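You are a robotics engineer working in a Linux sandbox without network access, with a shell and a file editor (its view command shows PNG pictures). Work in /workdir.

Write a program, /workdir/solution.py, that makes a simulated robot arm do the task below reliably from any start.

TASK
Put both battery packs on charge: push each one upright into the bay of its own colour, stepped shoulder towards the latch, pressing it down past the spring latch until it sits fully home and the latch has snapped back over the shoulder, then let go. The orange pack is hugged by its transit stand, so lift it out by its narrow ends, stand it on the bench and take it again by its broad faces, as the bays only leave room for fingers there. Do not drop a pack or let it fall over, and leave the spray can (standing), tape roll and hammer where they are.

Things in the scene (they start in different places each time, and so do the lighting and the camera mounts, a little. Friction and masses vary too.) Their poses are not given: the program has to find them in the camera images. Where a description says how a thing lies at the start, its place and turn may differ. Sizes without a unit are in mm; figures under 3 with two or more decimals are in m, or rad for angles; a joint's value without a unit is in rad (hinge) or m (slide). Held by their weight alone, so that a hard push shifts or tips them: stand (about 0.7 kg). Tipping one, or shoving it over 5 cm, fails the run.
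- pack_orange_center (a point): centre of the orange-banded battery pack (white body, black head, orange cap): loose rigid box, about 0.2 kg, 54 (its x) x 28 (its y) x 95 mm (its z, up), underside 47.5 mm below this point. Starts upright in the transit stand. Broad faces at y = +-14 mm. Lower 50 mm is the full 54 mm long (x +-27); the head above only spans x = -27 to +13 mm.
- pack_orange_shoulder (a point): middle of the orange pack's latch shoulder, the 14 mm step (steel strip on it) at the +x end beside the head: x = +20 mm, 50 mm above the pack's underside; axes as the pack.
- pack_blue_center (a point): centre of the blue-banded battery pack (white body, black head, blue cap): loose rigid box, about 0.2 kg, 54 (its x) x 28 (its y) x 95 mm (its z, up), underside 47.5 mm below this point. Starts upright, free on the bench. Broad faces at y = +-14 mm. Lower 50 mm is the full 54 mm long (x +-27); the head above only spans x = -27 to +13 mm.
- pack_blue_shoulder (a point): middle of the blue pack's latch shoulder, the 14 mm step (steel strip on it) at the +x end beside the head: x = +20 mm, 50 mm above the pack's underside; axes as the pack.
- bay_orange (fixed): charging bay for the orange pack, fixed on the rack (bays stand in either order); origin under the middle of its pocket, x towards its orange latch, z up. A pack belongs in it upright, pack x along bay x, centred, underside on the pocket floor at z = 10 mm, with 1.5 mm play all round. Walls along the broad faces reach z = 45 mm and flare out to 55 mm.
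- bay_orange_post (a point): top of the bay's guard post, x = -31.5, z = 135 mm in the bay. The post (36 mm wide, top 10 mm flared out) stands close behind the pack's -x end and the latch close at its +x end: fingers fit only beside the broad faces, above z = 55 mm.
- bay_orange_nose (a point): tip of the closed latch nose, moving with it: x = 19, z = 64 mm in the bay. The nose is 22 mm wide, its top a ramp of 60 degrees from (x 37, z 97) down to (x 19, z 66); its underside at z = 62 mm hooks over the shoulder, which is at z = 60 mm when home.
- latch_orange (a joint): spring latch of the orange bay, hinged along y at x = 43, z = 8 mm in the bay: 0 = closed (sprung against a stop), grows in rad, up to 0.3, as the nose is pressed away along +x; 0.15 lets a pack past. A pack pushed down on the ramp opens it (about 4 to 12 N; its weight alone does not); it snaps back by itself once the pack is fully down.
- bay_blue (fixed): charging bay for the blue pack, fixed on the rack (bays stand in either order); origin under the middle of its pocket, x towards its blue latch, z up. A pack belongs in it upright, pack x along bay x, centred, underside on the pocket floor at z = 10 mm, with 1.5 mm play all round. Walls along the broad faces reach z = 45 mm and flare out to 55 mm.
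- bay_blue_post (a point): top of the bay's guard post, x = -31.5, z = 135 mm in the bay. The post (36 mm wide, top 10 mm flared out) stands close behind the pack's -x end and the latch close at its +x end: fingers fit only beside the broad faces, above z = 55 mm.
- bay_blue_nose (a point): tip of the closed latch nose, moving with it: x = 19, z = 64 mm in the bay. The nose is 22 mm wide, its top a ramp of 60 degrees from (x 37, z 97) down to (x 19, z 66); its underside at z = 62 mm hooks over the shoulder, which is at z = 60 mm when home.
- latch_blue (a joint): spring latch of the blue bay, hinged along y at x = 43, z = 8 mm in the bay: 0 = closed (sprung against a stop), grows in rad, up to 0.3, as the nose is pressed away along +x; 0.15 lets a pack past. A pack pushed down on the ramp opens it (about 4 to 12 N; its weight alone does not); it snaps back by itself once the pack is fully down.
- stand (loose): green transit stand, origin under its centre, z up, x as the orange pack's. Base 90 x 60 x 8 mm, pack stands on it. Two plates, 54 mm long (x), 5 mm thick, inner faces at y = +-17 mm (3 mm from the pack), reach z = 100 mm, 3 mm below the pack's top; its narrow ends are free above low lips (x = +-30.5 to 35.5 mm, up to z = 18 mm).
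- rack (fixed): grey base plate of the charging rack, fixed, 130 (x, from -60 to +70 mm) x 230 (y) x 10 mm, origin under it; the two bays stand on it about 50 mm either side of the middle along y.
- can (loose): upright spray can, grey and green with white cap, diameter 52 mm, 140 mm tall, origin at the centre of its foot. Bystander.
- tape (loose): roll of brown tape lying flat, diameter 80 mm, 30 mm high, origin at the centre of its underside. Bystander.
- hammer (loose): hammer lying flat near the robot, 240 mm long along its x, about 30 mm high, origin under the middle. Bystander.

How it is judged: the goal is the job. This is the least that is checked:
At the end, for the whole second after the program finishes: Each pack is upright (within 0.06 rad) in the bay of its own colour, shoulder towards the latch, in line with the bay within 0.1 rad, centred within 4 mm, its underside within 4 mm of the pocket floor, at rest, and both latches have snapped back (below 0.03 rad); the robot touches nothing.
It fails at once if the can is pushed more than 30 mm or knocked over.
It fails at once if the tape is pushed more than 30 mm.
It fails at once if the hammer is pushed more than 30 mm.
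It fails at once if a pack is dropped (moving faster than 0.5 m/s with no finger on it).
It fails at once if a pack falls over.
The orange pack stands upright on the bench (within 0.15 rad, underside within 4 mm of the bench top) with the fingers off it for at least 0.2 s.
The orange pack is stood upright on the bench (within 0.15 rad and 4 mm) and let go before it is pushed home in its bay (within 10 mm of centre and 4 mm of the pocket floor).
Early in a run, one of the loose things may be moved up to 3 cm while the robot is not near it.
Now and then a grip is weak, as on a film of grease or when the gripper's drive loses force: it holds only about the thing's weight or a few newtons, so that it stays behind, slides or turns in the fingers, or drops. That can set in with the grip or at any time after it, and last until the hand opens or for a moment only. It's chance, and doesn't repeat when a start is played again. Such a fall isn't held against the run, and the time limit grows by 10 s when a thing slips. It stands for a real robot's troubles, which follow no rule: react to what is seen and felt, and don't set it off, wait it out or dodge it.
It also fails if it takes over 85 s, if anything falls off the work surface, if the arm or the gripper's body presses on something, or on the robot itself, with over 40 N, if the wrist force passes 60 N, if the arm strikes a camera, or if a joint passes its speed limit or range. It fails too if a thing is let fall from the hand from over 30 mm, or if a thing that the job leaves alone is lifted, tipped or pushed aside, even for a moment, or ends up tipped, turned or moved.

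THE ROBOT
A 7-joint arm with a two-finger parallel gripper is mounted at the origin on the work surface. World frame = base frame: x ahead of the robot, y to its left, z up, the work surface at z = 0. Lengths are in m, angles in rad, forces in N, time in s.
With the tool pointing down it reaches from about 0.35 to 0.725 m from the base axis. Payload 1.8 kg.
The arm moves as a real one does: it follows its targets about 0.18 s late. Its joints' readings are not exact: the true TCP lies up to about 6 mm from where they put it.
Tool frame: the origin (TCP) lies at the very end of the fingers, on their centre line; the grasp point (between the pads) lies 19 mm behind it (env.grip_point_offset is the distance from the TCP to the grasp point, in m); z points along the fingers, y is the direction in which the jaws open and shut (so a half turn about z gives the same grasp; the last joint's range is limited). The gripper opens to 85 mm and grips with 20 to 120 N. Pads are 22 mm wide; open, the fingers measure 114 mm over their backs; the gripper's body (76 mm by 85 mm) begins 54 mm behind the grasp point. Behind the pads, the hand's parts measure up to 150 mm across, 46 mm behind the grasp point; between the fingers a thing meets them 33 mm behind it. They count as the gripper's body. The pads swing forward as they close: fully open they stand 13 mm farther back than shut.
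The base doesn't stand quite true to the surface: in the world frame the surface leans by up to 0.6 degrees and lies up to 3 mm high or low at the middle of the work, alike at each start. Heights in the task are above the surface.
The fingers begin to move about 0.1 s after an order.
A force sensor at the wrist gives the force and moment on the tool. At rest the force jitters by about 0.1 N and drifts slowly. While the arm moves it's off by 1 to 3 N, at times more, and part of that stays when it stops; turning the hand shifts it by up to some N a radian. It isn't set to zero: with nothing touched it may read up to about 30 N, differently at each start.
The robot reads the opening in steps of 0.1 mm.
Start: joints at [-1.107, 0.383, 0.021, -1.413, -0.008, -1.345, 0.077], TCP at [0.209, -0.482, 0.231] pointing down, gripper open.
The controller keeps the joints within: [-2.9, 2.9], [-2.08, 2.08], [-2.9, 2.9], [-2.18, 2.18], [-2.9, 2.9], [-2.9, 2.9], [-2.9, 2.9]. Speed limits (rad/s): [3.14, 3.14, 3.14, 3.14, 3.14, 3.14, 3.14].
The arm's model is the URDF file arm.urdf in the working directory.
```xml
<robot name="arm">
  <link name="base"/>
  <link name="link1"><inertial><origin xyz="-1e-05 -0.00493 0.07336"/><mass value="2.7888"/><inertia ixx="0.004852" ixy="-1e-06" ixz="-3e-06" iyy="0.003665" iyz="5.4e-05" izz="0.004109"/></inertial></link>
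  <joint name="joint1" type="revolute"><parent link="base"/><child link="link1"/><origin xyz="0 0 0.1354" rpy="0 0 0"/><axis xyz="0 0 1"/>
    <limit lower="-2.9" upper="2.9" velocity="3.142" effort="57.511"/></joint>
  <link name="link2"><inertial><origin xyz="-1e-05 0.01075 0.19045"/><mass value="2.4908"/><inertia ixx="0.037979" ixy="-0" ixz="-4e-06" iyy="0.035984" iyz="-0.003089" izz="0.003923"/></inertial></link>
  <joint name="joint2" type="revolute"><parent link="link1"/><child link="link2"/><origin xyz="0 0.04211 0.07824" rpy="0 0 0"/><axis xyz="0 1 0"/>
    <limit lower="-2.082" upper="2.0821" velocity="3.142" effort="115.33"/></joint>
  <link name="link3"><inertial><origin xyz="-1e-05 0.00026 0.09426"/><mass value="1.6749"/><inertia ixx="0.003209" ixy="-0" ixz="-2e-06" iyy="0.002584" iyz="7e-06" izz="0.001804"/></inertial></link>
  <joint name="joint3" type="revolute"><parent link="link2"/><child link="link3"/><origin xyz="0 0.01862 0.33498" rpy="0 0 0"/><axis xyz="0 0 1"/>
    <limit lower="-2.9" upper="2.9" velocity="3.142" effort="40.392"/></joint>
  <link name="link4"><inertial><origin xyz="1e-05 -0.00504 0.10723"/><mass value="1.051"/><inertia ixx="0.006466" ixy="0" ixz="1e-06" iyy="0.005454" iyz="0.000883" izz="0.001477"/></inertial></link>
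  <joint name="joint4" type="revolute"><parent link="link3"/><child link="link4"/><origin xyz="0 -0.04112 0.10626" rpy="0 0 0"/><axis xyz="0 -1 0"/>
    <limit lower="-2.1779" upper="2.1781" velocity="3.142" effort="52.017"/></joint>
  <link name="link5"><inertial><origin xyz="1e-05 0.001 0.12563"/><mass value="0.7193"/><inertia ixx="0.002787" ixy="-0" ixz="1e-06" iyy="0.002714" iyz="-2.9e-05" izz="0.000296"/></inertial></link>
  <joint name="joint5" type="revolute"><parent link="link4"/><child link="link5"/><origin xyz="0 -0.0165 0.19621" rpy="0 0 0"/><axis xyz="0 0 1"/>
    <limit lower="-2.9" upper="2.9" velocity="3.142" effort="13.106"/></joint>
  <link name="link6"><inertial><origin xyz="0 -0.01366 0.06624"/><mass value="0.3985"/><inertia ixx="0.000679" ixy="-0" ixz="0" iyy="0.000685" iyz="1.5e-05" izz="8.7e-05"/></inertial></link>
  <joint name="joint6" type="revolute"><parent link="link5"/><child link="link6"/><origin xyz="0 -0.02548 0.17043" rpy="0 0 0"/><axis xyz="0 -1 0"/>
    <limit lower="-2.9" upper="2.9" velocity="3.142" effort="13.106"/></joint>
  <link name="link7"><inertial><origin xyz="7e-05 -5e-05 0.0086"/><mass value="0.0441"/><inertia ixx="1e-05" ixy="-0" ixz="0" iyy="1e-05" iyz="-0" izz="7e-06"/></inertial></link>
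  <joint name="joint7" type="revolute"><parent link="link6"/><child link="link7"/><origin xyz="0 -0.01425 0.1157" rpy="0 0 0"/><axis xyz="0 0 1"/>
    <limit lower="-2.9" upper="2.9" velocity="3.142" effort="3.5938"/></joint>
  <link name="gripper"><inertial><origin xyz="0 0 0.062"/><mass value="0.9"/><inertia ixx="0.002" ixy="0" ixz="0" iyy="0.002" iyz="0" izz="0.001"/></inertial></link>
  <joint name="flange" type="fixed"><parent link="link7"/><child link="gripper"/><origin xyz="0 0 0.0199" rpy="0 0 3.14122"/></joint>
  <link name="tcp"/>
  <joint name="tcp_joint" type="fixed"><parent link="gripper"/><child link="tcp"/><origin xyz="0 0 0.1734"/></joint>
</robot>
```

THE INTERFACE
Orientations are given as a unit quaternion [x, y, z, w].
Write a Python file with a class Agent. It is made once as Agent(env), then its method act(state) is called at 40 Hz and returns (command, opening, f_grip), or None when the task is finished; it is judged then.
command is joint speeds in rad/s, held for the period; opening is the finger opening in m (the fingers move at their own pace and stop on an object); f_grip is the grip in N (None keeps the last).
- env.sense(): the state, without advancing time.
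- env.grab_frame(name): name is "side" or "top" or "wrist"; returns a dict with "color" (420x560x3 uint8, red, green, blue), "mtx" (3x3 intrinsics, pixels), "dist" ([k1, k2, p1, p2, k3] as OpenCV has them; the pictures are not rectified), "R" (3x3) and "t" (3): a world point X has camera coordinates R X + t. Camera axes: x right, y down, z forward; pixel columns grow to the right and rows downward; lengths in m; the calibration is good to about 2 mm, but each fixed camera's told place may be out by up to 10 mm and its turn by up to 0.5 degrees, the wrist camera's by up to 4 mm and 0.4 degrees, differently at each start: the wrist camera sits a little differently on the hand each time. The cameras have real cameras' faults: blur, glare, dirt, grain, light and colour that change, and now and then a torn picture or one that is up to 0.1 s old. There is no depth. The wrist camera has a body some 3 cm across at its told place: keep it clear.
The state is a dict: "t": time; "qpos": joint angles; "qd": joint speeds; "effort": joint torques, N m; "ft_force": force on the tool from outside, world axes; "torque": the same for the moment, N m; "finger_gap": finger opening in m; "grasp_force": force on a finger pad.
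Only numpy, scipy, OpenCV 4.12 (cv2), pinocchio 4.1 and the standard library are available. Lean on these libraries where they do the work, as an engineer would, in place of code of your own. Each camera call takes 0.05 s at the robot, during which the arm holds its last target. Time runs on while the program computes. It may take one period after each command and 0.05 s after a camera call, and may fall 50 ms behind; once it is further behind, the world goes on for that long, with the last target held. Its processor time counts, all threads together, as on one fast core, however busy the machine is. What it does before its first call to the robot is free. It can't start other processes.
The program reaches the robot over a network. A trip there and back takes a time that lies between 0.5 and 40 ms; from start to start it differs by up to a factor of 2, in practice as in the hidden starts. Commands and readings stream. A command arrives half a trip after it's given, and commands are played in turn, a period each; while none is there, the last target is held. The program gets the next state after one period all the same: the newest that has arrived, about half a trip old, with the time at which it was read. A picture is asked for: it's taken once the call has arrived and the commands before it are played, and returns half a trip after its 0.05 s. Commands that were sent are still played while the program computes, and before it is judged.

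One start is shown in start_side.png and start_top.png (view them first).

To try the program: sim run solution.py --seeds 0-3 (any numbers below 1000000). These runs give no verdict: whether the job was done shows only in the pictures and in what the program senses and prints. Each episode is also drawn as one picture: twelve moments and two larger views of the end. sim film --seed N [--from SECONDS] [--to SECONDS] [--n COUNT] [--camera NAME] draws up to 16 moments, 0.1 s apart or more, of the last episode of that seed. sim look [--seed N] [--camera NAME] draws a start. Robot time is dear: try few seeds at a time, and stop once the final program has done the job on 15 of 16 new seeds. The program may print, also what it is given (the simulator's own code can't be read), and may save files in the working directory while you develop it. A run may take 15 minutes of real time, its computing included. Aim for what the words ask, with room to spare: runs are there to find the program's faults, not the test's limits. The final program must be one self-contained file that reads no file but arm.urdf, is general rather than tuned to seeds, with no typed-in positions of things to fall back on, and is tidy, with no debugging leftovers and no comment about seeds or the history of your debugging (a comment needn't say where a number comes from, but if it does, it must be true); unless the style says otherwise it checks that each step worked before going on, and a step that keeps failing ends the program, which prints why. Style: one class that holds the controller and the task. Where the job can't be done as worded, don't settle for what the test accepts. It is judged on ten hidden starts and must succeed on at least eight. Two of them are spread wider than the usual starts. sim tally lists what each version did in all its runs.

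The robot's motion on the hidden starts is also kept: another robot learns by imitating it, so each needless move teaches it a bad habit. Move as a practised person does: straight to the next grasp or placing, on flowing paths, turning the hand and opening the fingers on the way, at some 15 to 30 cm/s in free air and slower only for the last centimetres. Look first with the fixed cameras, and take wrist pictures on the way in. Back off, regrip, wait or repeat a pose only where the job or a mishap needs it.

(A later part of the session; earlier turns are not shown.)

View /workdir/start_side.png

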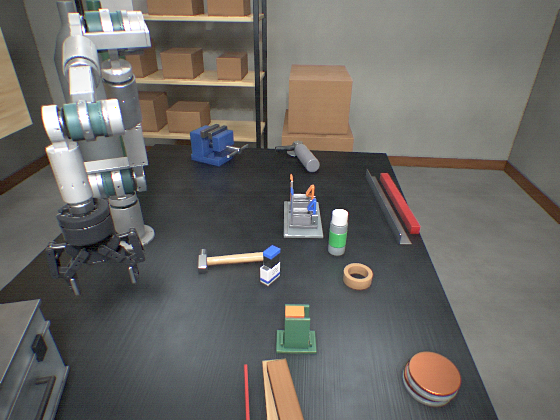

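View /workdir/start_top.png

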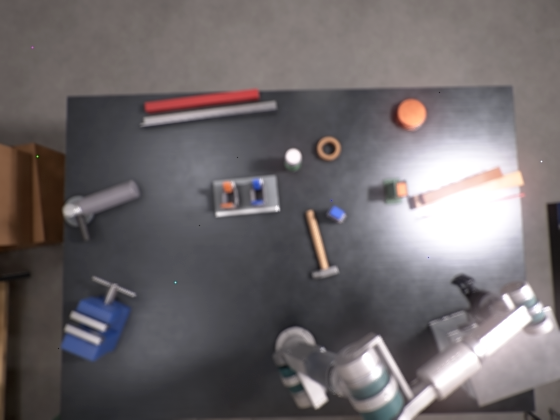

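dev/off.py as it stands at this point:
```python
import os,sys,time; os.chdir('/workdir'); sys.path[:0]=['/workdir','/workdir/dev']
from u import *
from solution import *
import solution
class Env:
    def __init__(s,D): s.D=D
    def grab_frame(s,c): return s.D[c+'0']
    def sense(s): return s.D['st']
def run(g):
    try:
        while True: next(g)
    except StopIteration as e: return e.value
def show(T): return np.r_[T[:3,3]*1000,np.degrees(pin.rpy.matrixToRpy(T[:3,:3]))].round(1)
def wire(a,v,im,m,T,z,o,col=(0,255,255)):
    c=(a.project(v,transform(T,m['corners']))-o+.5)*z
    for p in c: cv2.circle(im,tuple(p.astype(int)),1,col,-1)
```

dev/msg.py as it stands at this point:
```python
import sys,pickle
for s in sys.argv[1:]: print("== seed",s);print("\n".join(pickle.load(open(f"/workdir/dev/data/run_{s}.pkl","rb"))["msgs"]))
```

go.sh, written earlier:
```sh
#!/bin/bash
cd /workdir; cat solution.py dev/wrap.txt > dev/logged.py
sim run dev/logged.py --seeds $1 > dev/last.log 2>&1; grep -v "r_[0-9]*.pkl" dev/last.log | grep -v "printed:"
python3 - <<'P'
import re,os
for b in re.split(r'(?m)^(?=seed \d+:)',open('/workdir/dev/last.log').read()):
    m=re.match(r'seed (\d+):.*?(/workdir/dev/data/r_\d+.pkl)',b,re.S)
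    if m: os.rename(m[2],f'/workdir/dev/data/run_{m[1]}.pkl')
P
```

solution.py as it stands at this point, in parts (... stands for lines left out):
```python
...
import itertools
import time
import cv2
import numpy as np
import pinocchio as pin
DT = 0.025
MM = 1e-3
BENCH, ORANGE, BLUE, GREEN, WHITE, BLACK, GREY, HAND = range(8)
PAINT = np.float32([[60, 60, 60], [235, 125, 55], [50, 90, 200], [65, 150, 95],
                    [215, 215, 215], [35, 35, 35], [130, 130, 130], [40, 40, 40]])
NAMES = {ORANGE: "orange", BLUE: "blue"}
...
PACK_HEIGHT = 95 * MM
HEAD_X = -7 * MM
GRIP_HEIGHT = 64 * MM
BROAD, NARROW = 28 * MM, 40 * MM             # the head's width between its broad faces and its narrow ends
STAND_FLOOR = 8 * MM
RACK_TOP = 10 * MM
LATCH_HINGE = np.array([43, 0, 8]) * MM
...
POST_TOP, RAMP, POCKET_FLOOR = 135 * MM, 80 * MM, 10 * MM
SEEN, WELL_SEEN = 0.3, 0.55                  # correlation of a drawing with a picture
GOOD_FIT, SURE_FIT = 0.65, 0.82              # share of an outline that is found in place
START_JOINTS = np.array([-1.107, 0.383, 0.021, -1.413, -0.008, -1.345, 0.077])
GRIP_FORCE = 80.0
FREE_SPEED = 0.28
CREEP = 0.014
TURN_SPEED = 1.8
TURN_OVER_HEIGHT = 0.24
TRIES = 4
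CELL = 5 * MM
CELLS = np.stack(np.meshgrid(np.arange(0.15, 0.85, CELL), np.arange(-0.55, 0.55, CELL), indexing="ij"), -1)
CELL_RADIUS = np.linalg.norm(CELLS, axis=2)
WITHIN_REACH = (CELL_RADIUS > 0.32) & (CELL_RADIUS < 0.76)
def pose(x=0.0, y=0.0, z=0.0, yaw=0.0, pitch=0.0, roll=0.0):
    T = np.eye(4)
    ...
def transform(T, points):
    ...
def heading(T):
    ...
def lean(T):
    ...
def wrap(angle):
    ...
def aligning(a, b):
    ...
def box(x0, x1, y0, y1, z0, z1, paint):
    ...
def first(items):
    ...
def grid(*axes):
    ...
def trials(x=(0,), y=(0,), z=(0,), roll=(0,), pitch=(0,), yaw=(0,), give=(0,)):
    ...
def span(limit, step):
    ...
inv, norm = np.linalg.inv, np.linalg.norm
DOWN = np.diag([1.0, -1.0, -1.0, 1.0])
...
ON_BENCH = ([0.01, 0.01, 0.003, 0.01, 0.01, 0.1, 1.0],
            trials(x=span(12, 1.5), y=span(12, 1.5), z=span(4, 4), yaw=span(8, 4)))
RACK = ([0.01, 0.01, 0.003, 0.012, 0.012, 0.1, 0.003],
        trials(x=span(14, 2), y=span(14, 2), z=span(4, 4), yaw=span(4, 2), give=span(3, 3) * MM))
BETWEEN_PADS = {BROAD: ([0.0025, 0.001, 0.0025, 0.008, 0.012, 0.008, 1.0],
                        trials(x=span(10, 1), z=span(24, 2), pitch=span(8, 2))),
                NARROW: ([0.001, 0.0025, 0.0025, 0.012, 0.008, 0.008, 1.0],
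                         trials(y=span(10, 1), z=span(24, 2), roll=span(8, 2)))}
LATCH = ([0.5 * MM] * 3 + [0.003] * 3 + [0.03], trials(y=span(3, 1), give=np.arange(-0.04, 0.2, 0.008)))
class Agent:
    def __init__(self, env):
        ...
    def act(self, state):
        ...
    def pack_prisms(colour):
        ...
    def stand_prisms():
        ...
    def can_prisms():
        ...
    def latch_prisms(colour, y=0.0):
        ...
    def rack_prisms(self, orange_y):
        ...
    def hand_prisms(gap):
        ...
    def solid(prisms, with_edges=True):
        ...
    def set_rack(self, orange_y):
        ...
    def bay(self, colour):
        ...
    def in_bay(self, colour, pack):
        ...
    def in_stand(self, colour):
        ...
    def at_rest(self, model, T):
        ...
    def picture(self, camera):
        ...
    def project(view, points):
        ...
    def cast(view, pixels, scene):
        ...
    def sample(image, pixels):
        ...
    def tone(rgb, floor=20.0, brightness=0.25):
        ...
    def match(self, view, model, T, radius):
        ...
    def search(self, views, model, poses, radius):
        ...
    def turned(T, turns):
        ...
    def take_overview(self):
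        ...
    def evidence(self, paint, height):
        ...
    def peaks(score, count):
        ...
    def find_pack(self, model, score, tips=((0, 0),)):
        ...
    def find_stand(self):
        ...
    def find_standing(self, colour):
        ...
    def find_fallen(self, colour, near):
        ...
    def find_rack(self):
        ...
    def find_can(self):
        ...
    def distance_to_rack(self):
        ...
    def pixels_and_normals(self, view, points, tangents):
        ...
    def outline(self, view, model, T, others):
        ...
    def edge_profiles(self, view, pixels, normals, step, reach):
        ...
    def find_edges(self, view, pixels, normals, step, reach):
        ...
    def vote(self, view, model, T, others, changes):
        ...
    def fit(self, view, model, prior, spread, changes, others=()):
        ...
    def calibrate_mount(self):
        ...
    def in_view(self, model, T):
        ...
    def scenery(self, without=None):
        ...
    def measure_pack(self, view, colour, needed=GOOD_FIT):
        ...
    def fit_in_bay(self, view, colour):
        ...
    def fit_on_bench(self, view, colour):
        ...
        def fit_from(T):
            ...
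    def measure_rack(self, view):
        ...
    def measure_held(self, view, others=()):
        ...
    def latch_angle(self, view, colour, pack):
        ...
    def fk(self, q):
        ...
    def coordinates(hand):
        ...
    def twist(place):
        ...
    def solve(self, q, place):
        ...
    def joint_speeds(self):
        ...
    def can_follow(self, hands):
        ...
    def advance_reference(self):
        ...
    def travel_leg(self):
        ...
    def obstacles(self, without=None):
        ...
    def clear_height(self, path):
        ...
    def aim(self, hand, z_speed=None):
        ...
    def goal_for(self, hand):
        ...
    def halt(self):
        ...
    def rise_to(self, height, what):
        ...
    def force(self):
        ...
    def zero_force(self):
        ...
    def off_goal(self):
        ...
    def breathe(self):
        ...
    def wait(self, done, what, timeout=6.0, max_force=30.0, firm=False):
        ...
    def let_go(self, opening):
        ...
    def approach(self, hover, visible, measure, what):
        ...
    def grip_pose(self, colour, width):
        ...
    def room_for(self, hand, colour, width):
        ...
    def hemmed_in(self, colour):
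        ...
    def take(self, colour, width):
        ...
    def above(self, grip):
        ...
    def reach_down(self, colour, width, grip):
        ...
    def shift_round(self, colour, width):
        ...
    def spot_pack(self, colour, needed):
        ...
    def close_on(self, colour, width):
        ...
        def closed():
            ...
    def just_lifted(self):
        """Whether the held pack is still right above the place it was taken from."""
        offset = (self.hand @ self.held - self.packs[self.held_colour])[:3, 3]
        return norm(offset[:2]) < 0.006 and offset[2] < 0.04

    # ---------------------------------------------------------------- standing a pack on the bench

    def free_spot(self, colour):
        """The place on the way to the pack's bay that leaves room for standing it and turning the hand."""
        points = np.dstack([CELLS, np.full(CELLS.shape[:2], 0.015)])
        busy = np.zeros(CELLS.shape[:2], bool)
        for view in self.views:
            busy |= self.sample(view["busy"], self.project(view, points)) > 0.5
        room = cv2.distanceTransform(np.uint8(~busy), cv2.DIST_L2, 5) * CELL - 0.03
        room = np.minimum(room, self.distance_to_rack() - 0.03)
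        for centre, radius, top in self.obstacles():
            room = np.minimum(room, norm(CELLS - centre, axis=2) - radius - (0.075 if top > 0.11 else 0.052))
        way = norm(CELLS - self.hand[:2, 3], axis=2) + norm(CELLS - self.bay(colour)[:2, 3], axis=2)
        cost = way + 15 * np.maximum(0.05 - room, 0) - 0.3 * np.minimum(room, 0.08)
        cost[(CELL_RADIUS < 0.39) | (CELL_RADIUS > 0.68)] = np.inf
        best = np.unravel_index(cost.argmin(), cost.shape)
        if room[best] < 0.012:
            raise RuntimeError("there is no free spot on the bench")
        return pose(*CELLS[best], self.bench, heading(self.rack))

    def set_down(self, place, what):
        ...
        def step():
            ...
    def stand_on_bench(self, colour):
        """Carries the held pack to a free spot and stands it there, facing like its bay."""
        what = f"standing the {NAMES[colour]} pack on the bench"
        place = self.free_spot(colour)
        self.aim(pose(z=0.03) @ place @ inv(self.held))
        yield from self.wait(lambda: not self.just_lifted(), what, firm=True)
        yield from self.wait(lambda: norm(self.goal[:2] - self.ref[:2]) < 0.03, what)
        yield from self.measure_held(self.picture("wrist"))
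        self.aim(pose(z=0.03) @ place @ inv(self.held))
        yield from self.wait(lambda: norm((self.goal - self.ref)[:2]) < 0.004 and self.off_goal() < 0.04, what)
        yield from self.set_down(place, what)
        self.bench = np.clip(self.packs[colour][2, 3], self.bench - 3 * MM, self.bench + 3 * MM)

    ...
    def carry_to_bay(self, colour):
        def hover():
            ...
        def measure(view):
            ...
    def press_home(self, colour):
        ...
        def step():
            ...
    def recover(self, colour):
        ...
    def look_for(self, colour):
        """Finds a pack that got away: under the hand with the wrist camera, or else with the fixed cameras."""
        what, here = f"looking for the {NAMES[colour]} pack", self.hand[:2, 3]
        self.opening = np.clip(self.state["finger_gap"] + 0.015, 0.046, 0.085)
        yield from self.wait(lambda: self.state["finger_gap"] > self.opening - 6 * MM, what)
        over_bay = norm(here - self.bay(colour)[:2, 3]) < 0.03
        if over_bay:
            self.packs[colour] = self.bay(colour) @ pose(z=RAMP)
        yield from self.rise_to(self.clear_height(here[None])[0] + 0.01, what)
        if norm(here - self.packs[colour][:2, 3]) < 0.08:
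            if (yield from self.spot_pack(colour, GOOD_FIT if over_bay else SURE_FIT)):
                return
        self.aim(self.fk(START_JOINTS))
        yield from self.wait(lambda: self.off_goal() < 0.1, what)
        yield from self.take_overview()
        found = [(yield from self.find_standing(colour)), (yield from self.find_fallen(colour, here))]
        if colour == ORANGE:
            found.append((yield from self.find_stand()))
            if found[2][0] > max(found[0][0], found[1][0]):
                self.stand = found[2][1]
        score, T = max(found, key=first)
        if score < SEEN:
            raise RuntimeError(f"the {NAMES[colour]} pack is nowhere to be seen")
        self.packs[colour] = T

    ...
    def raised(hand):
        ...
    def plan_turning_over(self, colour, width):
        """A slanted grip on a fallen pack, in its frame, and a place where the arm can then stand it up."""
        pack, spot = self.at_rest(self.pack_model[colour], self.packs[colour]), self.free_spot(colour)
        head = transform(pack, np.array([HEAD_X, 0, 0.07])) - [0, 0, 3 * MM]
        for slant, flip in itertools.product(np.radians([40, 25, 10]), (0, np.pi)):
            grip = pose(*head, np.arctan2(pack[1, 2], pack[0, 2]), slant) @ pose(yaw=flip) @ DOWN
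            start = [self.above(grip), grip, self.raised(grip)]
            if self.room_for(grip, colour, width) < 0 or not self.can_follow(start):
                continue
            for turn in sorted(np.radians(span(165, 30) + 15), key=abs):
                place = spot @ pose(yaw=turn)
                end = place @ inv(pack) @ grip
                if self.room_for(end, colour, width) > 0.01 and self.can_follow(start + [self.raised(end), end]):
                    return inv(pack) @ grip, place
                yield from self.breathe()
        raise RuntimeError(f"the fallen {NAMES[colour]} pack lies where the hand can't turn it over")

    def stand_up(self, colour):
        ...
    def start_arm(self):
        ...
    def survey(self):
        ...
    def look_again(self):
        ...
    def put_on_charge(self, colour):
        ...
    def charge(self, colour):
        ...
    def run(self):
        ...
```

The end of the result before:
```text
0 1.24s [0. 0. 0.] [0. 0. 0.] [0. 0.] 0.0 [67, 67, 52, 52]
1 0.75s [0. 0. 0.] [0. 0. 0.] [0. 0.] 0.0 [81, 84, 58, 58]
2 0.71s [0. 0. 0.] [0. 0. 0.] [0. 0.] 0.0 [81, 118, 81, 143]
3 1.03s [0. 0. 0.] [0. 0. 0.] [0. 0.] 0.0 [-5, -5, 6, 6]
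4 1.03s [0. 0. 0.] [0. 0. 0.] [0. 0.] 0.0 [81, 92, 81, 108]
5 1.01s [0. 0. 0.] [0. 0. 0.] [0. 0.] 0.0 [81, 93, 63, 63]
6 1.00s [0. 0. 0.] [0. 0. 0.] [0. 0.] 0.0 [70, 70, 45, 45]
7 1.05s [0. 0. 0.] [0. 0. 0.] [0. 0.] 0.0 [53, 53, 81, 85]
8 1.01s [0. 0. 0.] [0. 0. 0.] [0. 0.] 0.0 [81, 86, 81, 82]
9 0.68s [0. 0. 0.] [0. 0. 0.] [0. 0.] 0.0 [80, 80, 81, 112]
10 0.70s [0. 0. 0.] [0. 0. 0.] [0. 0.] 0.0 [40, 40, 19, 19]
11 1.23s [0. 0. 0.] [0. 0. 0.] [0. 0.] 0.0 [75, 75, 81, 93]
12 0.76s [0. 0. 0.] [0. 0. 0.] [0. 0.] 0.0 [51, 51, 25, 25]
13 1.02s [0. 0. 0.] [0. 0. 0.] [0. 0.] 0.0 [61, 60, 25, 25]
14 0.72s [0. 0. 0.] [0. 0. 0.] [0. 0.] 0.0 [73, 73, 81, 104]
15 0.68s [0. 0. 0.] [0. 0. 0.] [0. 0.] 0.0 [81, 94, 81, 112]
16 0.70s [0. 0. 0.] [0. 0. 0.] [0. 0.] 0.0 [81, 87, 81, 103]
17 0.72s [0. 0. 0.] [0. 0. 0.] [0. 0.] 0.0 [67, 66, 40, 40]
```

```bash
cd /workdir/dev && cat > t_plan.py <<'E'
from off import *
rng=np.random.default_rng(0);ok=n=0;ts=[];sl=[]
for s in range(0,18,2):
    D=load('start_%d'%s);a=Agent(Env(D));a.state=D['st'];a.calibrate_mount();run(a.survey());a.forces=[np.zeros(3)];a.start_arm();a.hand=a.fk(a.target)
    b=a.packs[BLUE].copy()
    for k in range(10):
        xy=b[:2,3]+rng.uniform(0,.4)*(a.rack-b)[:2,3]
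        tip=[(0,90),(0,-90),(-90,0)][k%3];yaw=rng.uniform(-np.pi,np.pi)
        T=a.at_rest(a.pack_model[BLUE],pose(*xy,0,yaw,*np.radians(tip)));a.packs[BLUE]=T
        w=NARROW if abs(T[2,1])>.7 else BROAD;t=time.process_time();n+=1
        try: g,p=run(a.plan_turning_over(BLUE,w));ok+=1;sl.append(round(np.degrees(lean(T@g@DOWN))))
        except RuntimeError as e: print(s,k,xy.round(2),round(yaw,1),e)
        ts.append(time.process_time()-t)
print(ok,n,max(ts),np.mean(ts),np.unique(sl,return_counts=True))
E
python3 t_plan.py
```

```text
0 2 [ 0.57 -0.02] 2.6 the fallen blue pack lies where the hand can't turn it over
0 3 [ 0.57 -0.05] 1.4 the fallen blue pack lies where the hand can't turn it over
0 5 [ 0.57 -0.02] -3.1 the fallen blue pack lies where the hand can't turn it over
0 7 [ 0.57 -0.03] -2.0 the fallen blue pack lies where the hand can't turn it over
2 0 [ 0.44 -0.14] -2.4 the fallen blue pack lies where the hand can't turn it over
2 1 [ 0.46 -0.05] 0.9 the fallen blue pack lies where the hand can't turn it over
2 2 [ 0.46 -0.05] -0.7 the fallen blue pack lies where the hand can't turn it over
2 3 [0.46 0.  ] 3.0 the fallen blue pack lies where the hand can't turn it over
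2 4 [ 0.46 -0.04] 0.9 the fallen blue pack lies where the hand can't turn it over
2 5 [ 0.46 -0.04] -0.7 the fallen blue pack lies where the hand can't turn it over
2 9 [ 0.46 -0.01] -0.9 the fallen blue pack lies where the hand can't turn it over
4 0 [ 0.49 -0.05] -1.1 the fallen blue pack lies where the hand can't turn it over
4 5 [ 0.5  -0.02] -1.6 the fallen blue pack lies where the hand can't turn it over
4 6 [ 0.5  -0.01] -2.8 the fallen blue pack lies where the hand can't turn it over
6 0 [ 0.58 -0.05] -1.9 the fallen blue pack lies where the hand can't turn it over
6 3 [ 0.58 -0.08] 2.8 the fallen blue pack lies where the hand can't turn it over
6 5 [ 0.57 -0.02] 2.7 the fallen blue pack lies where the hand can't turn it over
6 8 [ 0.57 -0.02] 3.1 the fallen blue pack lies where the hand can't turn it over
8 1 [0.5 0. ] 1.8 the fallen blue pack lies where the hand can't turn it over
8 4 [ 0.5  -0.06] 1.4 the fallen blue pack lies where the hand can't turn it over
8 5 [0.51 0.06] 2.9 the fallen blue pack lies where the hand can't turn it over
10 8 [ 0.59 -0.02] -2.7 the fallen blue pack lies where the hand can't turn it over
12 1 [0.55 0.13] 0.4 the fallen blue pack lies where the hand can't turn it over
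12 3 [0.56 0.12] -1.7 the fallen blue pack lies where the hand can't turn it over
12 4 [0.61 0.02] -1.3 the fallen blue pack lies where the hand can't turn it over
14 1 [0.51 0.07] -2.2 the fallen blue pack lies where the hand can't turn it over
14 3 [ 0.51 -0.03] 2.0 the fallen blue pack lies where the hand can't turn it over
14 4 [0.51 0.02] 2.1 the fallen blue pack lies where the hand can't turn it over
14 7 [0.51 0.  ] 1.3 the fallen blue pack lies where the hand can't turn it over
14 8 [0.51 0.09] -2.3 the fallen blue pack lies where the hand can't turn it over
14 9 [0.51 0.08] -2.8 the fallen blue pack lies where the hand can't turn it over
16 2 [0.54 0.07] -1.2 the fallen blue pack lies where the hand can't turn it over
16 4 [0.54 0.08] 0.1 the fallen blue pack lies where the hand can't turn it over
16 7 [0.54 0.08] 2.0 the fallen blue pack lies where the hand can't turn it over
56 90 0.4075664209999994 0.11499392797777766 (array([10, 25, 40]), array([ 9, 24, 23]))
```

```bash
cd /workdir/dev && cat > t_plan2.py <<'E'
from off import *
import collections
rng=np.random.default_rng(0);C=collections.Counter()
def why(a,hands):
    q,last=a.target*[1,1,0,1,1,1,1],a.ref
    for i,place in enumerate(map(a.coordinates,hands)):
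        place[3]+=a.twist(place)-wrap(a.twist(place))
        for step in np.linspace(last,place,16)[1:]:
            q,before=a.solve(q,step),q
            for n,c in (('jump',np.abs(q-before).max()>.5),('miss',norm(a.fk(q)[:3,3]-step[:3])>MM),('q6',abs(q[5])>2.2),('q7',abs(q[6])>2.8),('tw',abs(a.twist(place))>2.6)):
                if c: return f'{i}{n}'+(':q%d'%(1+np.argmax(np.abs(q)/a.arm.upperPositionLimit)) if n=='miss' else '')
        last=place
    return 'ok'
for s in (0,2,8,14):
    D=load('start_%d'%s);a=Agent(Env(D));a.state=D['st'];a.calibrate_mount();run(a.survey());a.forces=[np.zeros(3)];a.start_arm();a.hand=a.fk(a.target)
    b=a.packs[BLUE].copy()
    for yaw in np.arange(-3,3,1.):
        T=a.at_rest(a.pack_model[BLUE],pose(*b[:2,3],0,yaw,0,np.pi/2));a.packs[BLUE]=T;spot=a.free_spot(BLUE);head=transform(T,np.array([HEAD_X,0,.07]))-[0,0,.003];out=[]
        for sl,fl in itertools.product(np.radians([40,25,10]),(0,np.pi)):
            g=pose(*head,np.arctan2(T[1,2],T[0,2]),sl)@pose(yaw=fl)@DOWN;st=[a.above(g),g,a.raised(g)]
            r='room' if a.room_for(g,BLUE,NARROW)<0 else why(a,st)
            if r=='ok':
                c=collections.Counter()
                for t in np.radians(np.arange(0,360,30)):
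                    e=spot@pose(yaw=t)@inv(T)@g;c['room' if a.room_for(e,BLUE,NARROW)<.01 else why(a,st+[a.raised(e),e])]+=1
                r=dict(c)
            out.append(r)
        print(s,head[:2].round(2),spot[:2,3].round(2),yaw,out)
E
python3 t_plan2.py
```

```text
0 [ 0.58 -0.08] [ 0.31 -0.25] -3.0 [{'3miss:q4': 4, '4miss:q4': 1, 'ok': 5, '3tw': 2}, {'3miss:q4': 2, '3tw': 2, '4miss:q4': 1, 'ok': 7}, {'3miss:q4': 4, '4miss:q4': 1, 'ok': 2, '3q6': 1, '3tw': 2, '4q7': 2}, {'3miss:q4': 2, '3tw': 2, '4miss:q4': 1, 'ok': 4, '3q6': 3}, {'3miss:q4': 5, 'ok': 2, '3q6': 1, '3tw': 1, 'room': 1, '4q7': 2}, {'room': 12}]
0 [ 0.52 -0.11] [ 0.31 -0.25] -2.0 ['0tw', '1miss:q4', '0tw', '1miss:q4', '0tw', {'room': 12}]
0 [ 0.52 -0.18] [ 0.31 -0.25] -1.0 [{'3miss:q4': 4, '4miss:q4': 1, 'ok': 5, '3tw': 2}, {'3miss:q4': 2, '3tw': 2, '4miss:q4': 1, 'ok': 7}, {'3miss:q4': 4, '4miss:q4': 1, 'ok': 2, '3q6': 1, '3tw': 2, '4q7': 2}, {'3miss:q4': 2, '3tw': 2, '4miss:q4': 1, 'ok': 4, '3q6': 3}, {'3miss:q4': 5, 'ok': 2, '3q6': 1, '3tw': 1, 'room': 1, '4q7': 2}, {'room': 12}]
0 [ 0.57 -0.22] [ 0.31 -0.25] 0.0 ['room', 'room', 'room', 'room', {'3miss:q4': 5, 'ok': 2, '3q6': 1, '3tw': 1, 'room': 1, '4q7': 2}, {'room': 12}]
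0 [ 0.63 -0.19] [ 0.31 -0.25] 1.0 ['1miss:q6', '0tw', '2miss:q6', '0tw', {'3miss:q4': 5, 'ok': 2, '3q6': 1, '3tw': 1, 'room': 1, '4q7': 2}, '0tw']
0 [ 0.64 -0.13] [ 0.31 -0.25] 2.0 ['room', 'room', 'room', 'room', {'3miss:q4': 5, 'ok': 2, '3q6': 1, '3tw': 1, 'room': 1, '4q7': 2}, {'room': 12}]
2 [ 0.44 -0.07] [ 0.3  -0.26] -3.0 [{'3miss:q4': 5, 'ok': 5, '3tw': 2}, {'3miss:q4': 3, '3tw': 2, 'ok': 7}, {'3miss:q4': 5, 'ok': 2, '3q6': 1, '3tw': 2, '4q7': 2}, {'3miss:q4': 3, '3tw': 2, 'ok': 4, '3q6': 3}, {'3miss:q4': 5, 'ok': 2, '3q6': 1, '3tw': 1, 'room': 1, '4q7': 2}, {'room': 12}]
2 [ 0.38 -0.11] [ 0.29 -0.29] -2.0 ['0tw', '1miss:q4', '0tw', '1miss:q4', '0tw', '1miss:q4']
2 [ 0.38 -0.18] [ 0.28 -0.31] -1.0 ['1miss:q4', '1miss:q4', {'3miss:q4': 4, 'ok': 4, '3q6': 1, '3tw': 2, '4q7': 1}, {'3miss:q4': 1, '3tw': 3, 'ok': 5, '3q6': 3}, {'3miss:q4': 4, '4q7': 2, 'ok': 1, '3q6': 2, '3tw': 1, 'room': 2}, {'room': 12}]
2 [ 0.44 -0.21] [ 0.29 -0.29] 0.0 [{'3miss:q4': 4, 'ok': 5, '4q7': 1, '3tw': 2}, {'3miss:q4': 2, '3tw': 2, 'ok': 8}, {'3miss:q4': 4, 'ok': 3, '3q6': 1, '3tw': 2, '4q7': 2}, {'3miss:q4': 2, '3tw': 2, 'ok': 5, '3q6': 3}, {'3miss:q4': 4, '4q7': 3, 'ok': 2, '3q6': 1, '3tw': 1, 'room': 1}, {'room': 12}]
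2 [ 0.5  -0.19] [ 0.3  -0.26] 1.0 ['2q6', '0tw', {'3miss:q4': 4, '4miss:q4': 1, 'ok': 2, '3q6': 1, '3tw': 2, '4q7': 2}, '0tw', {'3miss:q4': 5, 'ok': 2, '3q6': 1, '3tw': 1, 'room': 1, '4q7': 2}, '0tw']
2 [ 0.51 -0.12] [ 0.3  -0.26] 2.0 [{'3miss:q4': 4, '4miss:q4': 1, 'ok': 5, '3tw': 2}, {'3miss:q4': 2, '3tw': 2, '4miss:q4': 1, 'ok': 7}, {'3miss:q4': 4, '4miss:q4': 1, 'ok': 2, '3q6': 1, '3tw': 2, '4q7': 2}, {'3miss:q4': 2, '3tw': 2, '4miss:q4': 1, 'ok': 4, '3q6': 3}, {'3miss:q4': 5, 'ok': 2, '3q6': 1, '3tw': 1, 'room': 1, '4q7': 2}, {'room': 12}]
8 [ 0.49 -0.01] [ 0.23 -0.43] -3.0 [{'3miss:q4': 4, 'ok': 5, '3tw': 2, '4miss:q4': 1}, {'3tw': 2, '3miss:q4': 2, 'ok': 5, '3q6': 2, '4miss:q4': 1}, {'3miss:q4': 4, 'ok': 4, '3q6': 2, '3tw': 2}, {'3tw': 2, '3miss:q4': 2, 'ok': 4, '3q6': 4}, {'3miss:q4': 4, 'ok': 3, '3q6': 2, '3tw': 2, 'room': 1}, {'room': 12}]
8 [ 0.44 -0.05] [ 0.23 -0.43] -2.0 ['0tw', '1miss:q4', '0tw', '1miss:q4', '0tw', '1miss:q4']
8 [ 0.43 -0.11] [ 0.23 -0.43] -1.0 ['1miss:q4', '1miss:q4', {'3miss:q4': 3, '4miss:q4': 1, 'ok': 4, '3q6': 2, '3tw': 2}, {'3tw': 2, '4miss:q4': 1, 'ok': 4, '3q6': 4, '3miss:q4': 1}, {'3miss:q4': 4, 'ok': 3, '3q6': 2, '3tw': 2, 'room': 1}, {'room': 12}]
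8 [ 0.49 -0.15] [ 0.23 -0.43] 0.0 ['room', 'room', 'room', 'room', {'3miss:q4': 4, 'ok': 3, '3q6': 2, '3tw': 2, 'room': 1}, {'room': 12}]
8 [ 0.55 -0.12] [ 0.23 -0.43] 1.0 ['2q6', '0tw', {'3miss:q4': 3, '4miss:q4': 1, 'ok': 4, '3q6': 2, '3tw': 2}, '0tw', {'3miss:q4': 4, 'ok': 3, '3q6': 2, '3tw': 2, 'room': 1}, '0tw']
8 [ 0.56 -0.06] [ 0.23 -0.43] 2.0 ['room', 'room', 'room', 'room', 'room', '0tw']
14 [0.51 0.04] [ 0.28 -0.32] -3.0 ['room', 'room', {'3miss:q4': 5, 'ok': 4, '3q6': 1, '3tw': 2}, {'3tw': 3, '3miss:q4': 2, 'ok': 3, '3q6': 3, 'room': 1}, {'3miss:q4': 5, 'ok': 1, '3q6': 2, '3tw': 2, 'room': 1, '4q7': 1}, {'room': 12}]
14 [0.45 0.  ] [ 0.28 -0.32] -2.0 ['0tw', '1miss:q4', '0tw', '1miss:q4', '0tw', {'room': 12}]
14 [ 0.45 -0.07] [ 0.28 -0.32] -1.0 ['1miss:q4', '1miss:q4', {'3miss:q4': 4, 'ok': 5, '3q6': 1, '3tw': 2}, {'3tw': 3, 'ok': 4, '3q6': 3, 'room': 1, '3miss:q4': 1}, {'3miss:q4': 4, '4q7': 2, 'ok': 1, '3q6': 2, '3tw': 2, 'room': 1}, {'room': 12}]
14 [ 0.51 -0.1 ] [ 0.28 -0.32] 0.0 ['room', 'room', 'room', {'3tw': 3, 'ok': 4, '3q6': 3, 'room': 1, '3miss:q4': 1}, {'3miss:q4': 4, '4q7': 2, 'ok': 1, '3q6': 2, '3tw': 2, 'room': 1}, {'room': 12}]
14 [ 0.57 -0.08] [ 0.28 -0.32] 1.0 ['2q6', '0tw', {'3miss:q4': 4, 'ok': 5, '3q6': 1, '3tw': 2}, '0tw', {'3miss:q4': 4, '4q7': 2, 'ok': 1, '3q6': 2, '3tw': 2, 'room': 1}, '0tw']
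14 [ 0.58 -0.01] [ 0.28 -0.32] 2.0 ['room', 'room', 'room', 'room', 'room', '0tw']
```

```bash
cd /workdir && python3 - <<'E'
s=open('solution.py').read()
def rep(a,b):
    global s
    assert s.count(a)==1,(s.count(a),a)
    s=s.replace(a,b)
rep('''def free_spot(self, colour):
        """The place on the way to''','''def free_spot(self, colour, start):
        """The place on the way from a start to''')
rep("way = norm(CELLS - self.hand[:2, 3], axis=2) +","way = norm(CELLS - start[:2, 3], axis=2) +")
rep("place = self.free_spot(colour)","place = self.free_spot(colour, self.hand)")
rep('''        pack, spot = self.at_rest(self.pack_model[colour], self.packs[colour]), self.free_spot(colour)
''','''        pack = self.at_rest(self.pack_model[colour], self.packs[colour])
        spot = self.free_spot(colour, pack)
''')
rep("np.radians([40, 25, 10])","np.radians([40, 25, 12, 3])")
rep('''        found = [(yield from self.find_standing(colour)), (yield from self.find_fallen(colour, here))]
        if colour == ORANGE:
            found.append((yield from self.find_stand()))
            if found[2][0] > max(found[0][0], found[1][0]):
                self.stand = found[2][1]
        score, T = max(found, key=first)
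''','''        score, T = max((yield from self.find_standing(colour)), (yield from self.find_fallen(colour, here)), key=first)
        if colour == ORANGE:
            score_in_stand, stand = yield from self.find_stand()
            if score_in_stand > score:
                score, T, self.stand = score_in_stand, stand, stand
''')
open('solution.py','w').write(s)
E
cd dev; python3 t_plan.py | tail -1
cd ..; python3 - <<'E'
s=open('dev/wrap.txt').read()
s=s.replace("print('charging',s.charging,'pictures',len(s.F))","print('pictures',len(s.F))")
open('dev/wrap.txt','w').write(s)
E
cat > dev/inject.txt <<'E'


# ---- development only: staged mishaps
_Logged=Agent
class Agent(_Logged):
    done=()
    def once(s,k):
        if k in s.done or k not in MISHAPS: return False
        s.done+=(k,);s.note('STAGED',k);print('staged',k);return True
    def act(s,st):
        if st['t']<getattr(s,'fake_until',0): st=dict(st,grasp_force=10.0)
        r=super().act(st)
        if r is not None and getattr(s,'pry',0): 
            if s.held is None: s.pry=0
            elif st['finger_gap']>s.held_width+0.003 and s.pry==1: s.pry=2
            if s.pry==1: return r[0],s.held_width+0.008,r[2]
            if s.pry==2 and s.hand[2,3]<s.pry_z+0.035: return r[0],s.held_width+0.008,r[2]
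        return r
    def close_on(s,c,w):
        yield from super().close_on(c,w)
        if w==NARROW and s.once('weak_lift'): s.fake_until=s.state['t']+0.6
        if c==BLUE and s.once('left_behind'): s.pry=1;s.pry_z=s.hand[2,3]
    def wait(s,done,what,*a,**k):
        def d():
            if s.held is not None and 'carrying the orange' in what and s.hand[2,3]>.15 and s.once('weak_air'): s.fake_until=s.state['t']+0.6
            if s.held is not None and 'pressing the orange' in what and s.hand[2,3]<.097 and s.once('short'): return True
            if s.held is not None and 'pressing the blue' in what and s.hand[2,3]<.165 and s.once('ramp'):
                s.halt();s.held=None;s.opening=0.04;s.state=dict(s.state,finger_gap=0.028)
                raise RuntimeError('staged: let go at the ramp')
            return done()
        return super().wait(d,what,*a,**k)
E
cat > dev/goi.sh <<'E'
#!/bin/bash
cd /workdir; sed "s#cat solution.py dev/wrap.txt > dev/logged.py#(cat solution.py dev/wrap.txt; echo 'MISHAPS=\"$2\".split(\",\")'; cat dev/inject.txt) > dev/staged.py#; s#sim run dev/logged.py#sim run dev/staged.py#" dev/go.sh > /tmp/go_i.sh; bash /tmp/go_i.sh $1
E
chmod +x dev/goi.sh; dev/goi.sh 14 weak_lift,weak_air,short,left_behind,ramp; python3 dev/msg.py 14
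```

```text
62 90 0.3626944779999999 0.13311068453333344 (array([ 3, 12, 25, 40]), array([ 9,  6, 24, 23]))
seed 14: ran (20.76 s, 0.09 s of it while the program computed)
  peaks (forces smoothed over 0.04 s; joint_speed as a share of its limit): {'wrist_N': 29.54, 'joint_speed': 0.38}
    staged weak_lift
    4.8 s: the grip went weak while standing the orange pack on the bench
    6.1 s: the orange pack is not where it was let go
    18.4 s: there was no steady view while reaching for the orange pack
    19.4 s: time ran out while easing off
    Giving up: the orange pack is not on charge after 4 tries
    weak: 4.58:10 4.60:10 4.62:10 4.65:10 4.67:10 4.70:10 4.72:10 4.75:10 4.78:10 4.90:10 4.92:10 4.95:10 4.97:10 5.00:10 5.03:10 5.05:10 5.08:10 5.10:10 5.12:10 standing the orange pack on the bench z 71
    pictures 17
seed 14 drawn, picture: /workdir/pics/film_38_14.png
1 run
== seed 14
1.42 reaching for the orange pack
2.87   fit 3 stand q=0.85 [484.7, -252.8, 6.3, 0.3, 0.3, -18.5] give 0.0000 off 53.3 z 166
3.16   fit 4 stand q=0.92 [484.7, -253.3, 6.5, -0.1, 0.8, -19.0] give 0.0000 off 7.4 z 155
4.20 closing the fingers
4.55 STAGED weak_lift
4.55 standing the orange pack on the bench
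4.78 easing off
4.78   fit 5 orange(hand) q=0.93 [-0.4, 7.0, -63.7, 0.1, 0.1, 89.9] give 0.0000 off 0.6 z 71
4.78 putting the orange pack back
5.17 letting go
5.40 changing the grip on the orange pack
5.40   fit 6 stand q=0.57 [484.1, -252.9, 6.2, -0.5, 0.3, -19.0] give 0.0000 off 2.9 z 77
5.55   fit 6 stand q=0.48 [483.6, -252.4, 9.2, -0.4, -1.0, -15.0] give 0.0000 off 6.2 z 78
5.67   fit 6 stand q=0.48 [483.6, -252.4, 9.2, -0.4, -1.0, -15.0] give 0.0000 off 5.3 z 78
5.70   fit 6 stand q=0.39 [465.0, -245.9, 5.1, 0.9, 0.2, 161.1] give 0.0000 off 4.7 z 78
5.72   fit 7 stand q=0.45 [477.2, -249.4, 5.1, -0.1, 0.6, -20.1] give 0.0000 off 4.2 z 78
5.87   fit 7 stand q=0.52 [483.7, -252.1, 11.0, -0.1, 0.1, -12.9] give 0.0000 off 3.4 z 78
6.02   fit 7 stand q=0.52 [483.7, -252.1, 11.0, -0.1, 0.1, -12.9] give 0.0000 off 2.3 z 79
6.04   fit 7 stand q=0.39 [482.8, -251.8, 11.3, 0.3, -0.3, 171.1] give 0.0000 off 2.2 z 79
6.07 easing off
6.69 looking for the orange pack
7.49   fit 8 stand q=0.74 [483.9, -252.9, 6.0, -0.1, 0.7, -19.0] give 0.0000 off 0.2 z 123
7.63   fit 8 stand q=0.71 [484.0, -252.7, 4.6, -0.6, 0.7, -19.6] give 0.0000 off 0.5 z 130
7.78   fit 8 stand q=0.71 [484.0, -252.7, 4.6, -0.6, 0.7, -19.6] give 0.0000 off 0.6 z 132
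7.81   fit 8 stand q=0.65 [483.8, -252.9, 6.1, 0.0, -0.5, 161.2] give 0.0000 off 0.6 z 132
7.83   fit 9 stand q=0.69 [484.0, -252.8, 5.5, -0.2, 0.6, -19.1] give 0.0000 off 0.5 z 132
7.97   fit 9 stand q=0.68 [483.9, -252.8, 5.7, -0.2, 0.6, -19.0] give 0.0000 off 0.5 z 133
8.15   fit 9 stand q=0.68 [483.9, -252.8, 5.7, -0.2, 0.6, -19.0] give 0.0000 off 0.4 z 133
8.18   fit 9 stand q=0.58 [483.9, -252.8, 5.3, 0.2, -0.5, 161.1] give 0.0000 off 0.4 z 133
15.07 reaching for the orange pack
16.54   fit 12 stand q=0.70 [484.0, -252.1, 5.5, 0.1, 0.4, -18.5] give 0.0000 off 49.7 z 158
16.68   fit 12 stand q=0.56 [478.0, -249.9, 5.2, -0.4, 0.0, -16.7] give 0.0000 off 18.7 z 152
16.83   fit 12 stand q=0.56 [478.0, -249.9, 5.2, -0.4, 0.0, -16.7] give 0.0000 off 7.8 z 148
16.86   fit 12 stand q=0.43 [464.6, -246.0, 5.8, 0.3, 0.0, 162.6] give 0.0000 off 6.5 z 147
16.91   fit 13 stand q=0.58 [477.7, -250.5, 5.0, -0.4, 0.3, -19.0] give 0.0000 off 7.2 z 144
17.05   fit 13 stand q=0.60 [477.6, -250.8, 6.5, -0.1, 0.5, -19.0] give 0.0000 off 3.4 z 134
17.23   fit 13 stand q=0.60 [477.6, -250.8, 6.5, -0.1, 0.5, -19.0] give 0.0000 off 2.7 z 126
17.25   fit 13 stand q=0.41 [464.8, -245.9, 3.6, 1.0, 0.1, 161.1] give 0.0000 off 2.4 z 125
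17.27   fit 14 stand q=0.51 [477.8, -250.5, 4.8, -0.6, 0.3, -18.6] give 0.0000 off 2.1 z 124
17.42   fit 14 stand q=0.58 [477.7, -250.8, 6.4, -0.1, 0.6, -18.8] give 0.0000 off 2.4 z 119
17.59   fit 14 stand q=0.58 [477.7, -250.8, 6.4, -0.1, 0.6, -18.8] give 0.0000 off 1.2 z 117
17.62   fit 14 stand q=0.39 [465.6, -246.7, 7.0, -0.0, 0.0, 161.1] give 0.0000 off 1.3 z 116
17.64   fit 15 stand q=0.56 [477.9, -250.7, 6.2, -0.1, 0.5, -18.7] give 0.0000 off 1.4 z 116
17.79   fit 15 stand q=0.57 [477.8, -250.8, 6.3, -0.0, 0.6, -18.7] give 0.0000 off 1.0 z 116
17.97   fit 15 stand q=0.57 [477.8, -250.8, 6.3, -0.0, 0.6, -18.7] give 0.0000 off 0.4 z 115
17.99   fit 15 stand q=0.41 [465.3, -246.0, 4.4, 0.7, 0.1, 161.3] give 0.0000 off 0.4 z 115
18.02   fit 16 stand q=0.56 [477.8, -250.5, 4.9, -0.4, 0.4, -19.0] give 0.0000 off 0.3 z 115
18.19   fit 16 stand q=0.55 [477.8, -250.5, 5.0, -0.4, 0.4, -18.9] give 0.0000 off 0.3 z 115
18.34   fit 16 stand q=0.56 [477.8, -250.6, 6.0, -0.1, 0.6, -18.9] give 0.0000 off 0.3 z 115
18.37   fit 16 stand q=0.37 [465.1, -246.0, 4.4, 0.7, 0.1, 161.0] give 0.0000 off 0.3 z 115
18.37 easing off
19.42 mount [2.6, -1.7, 1.8, 0.0, 0.0, 0.0] half spacing 50.000
```

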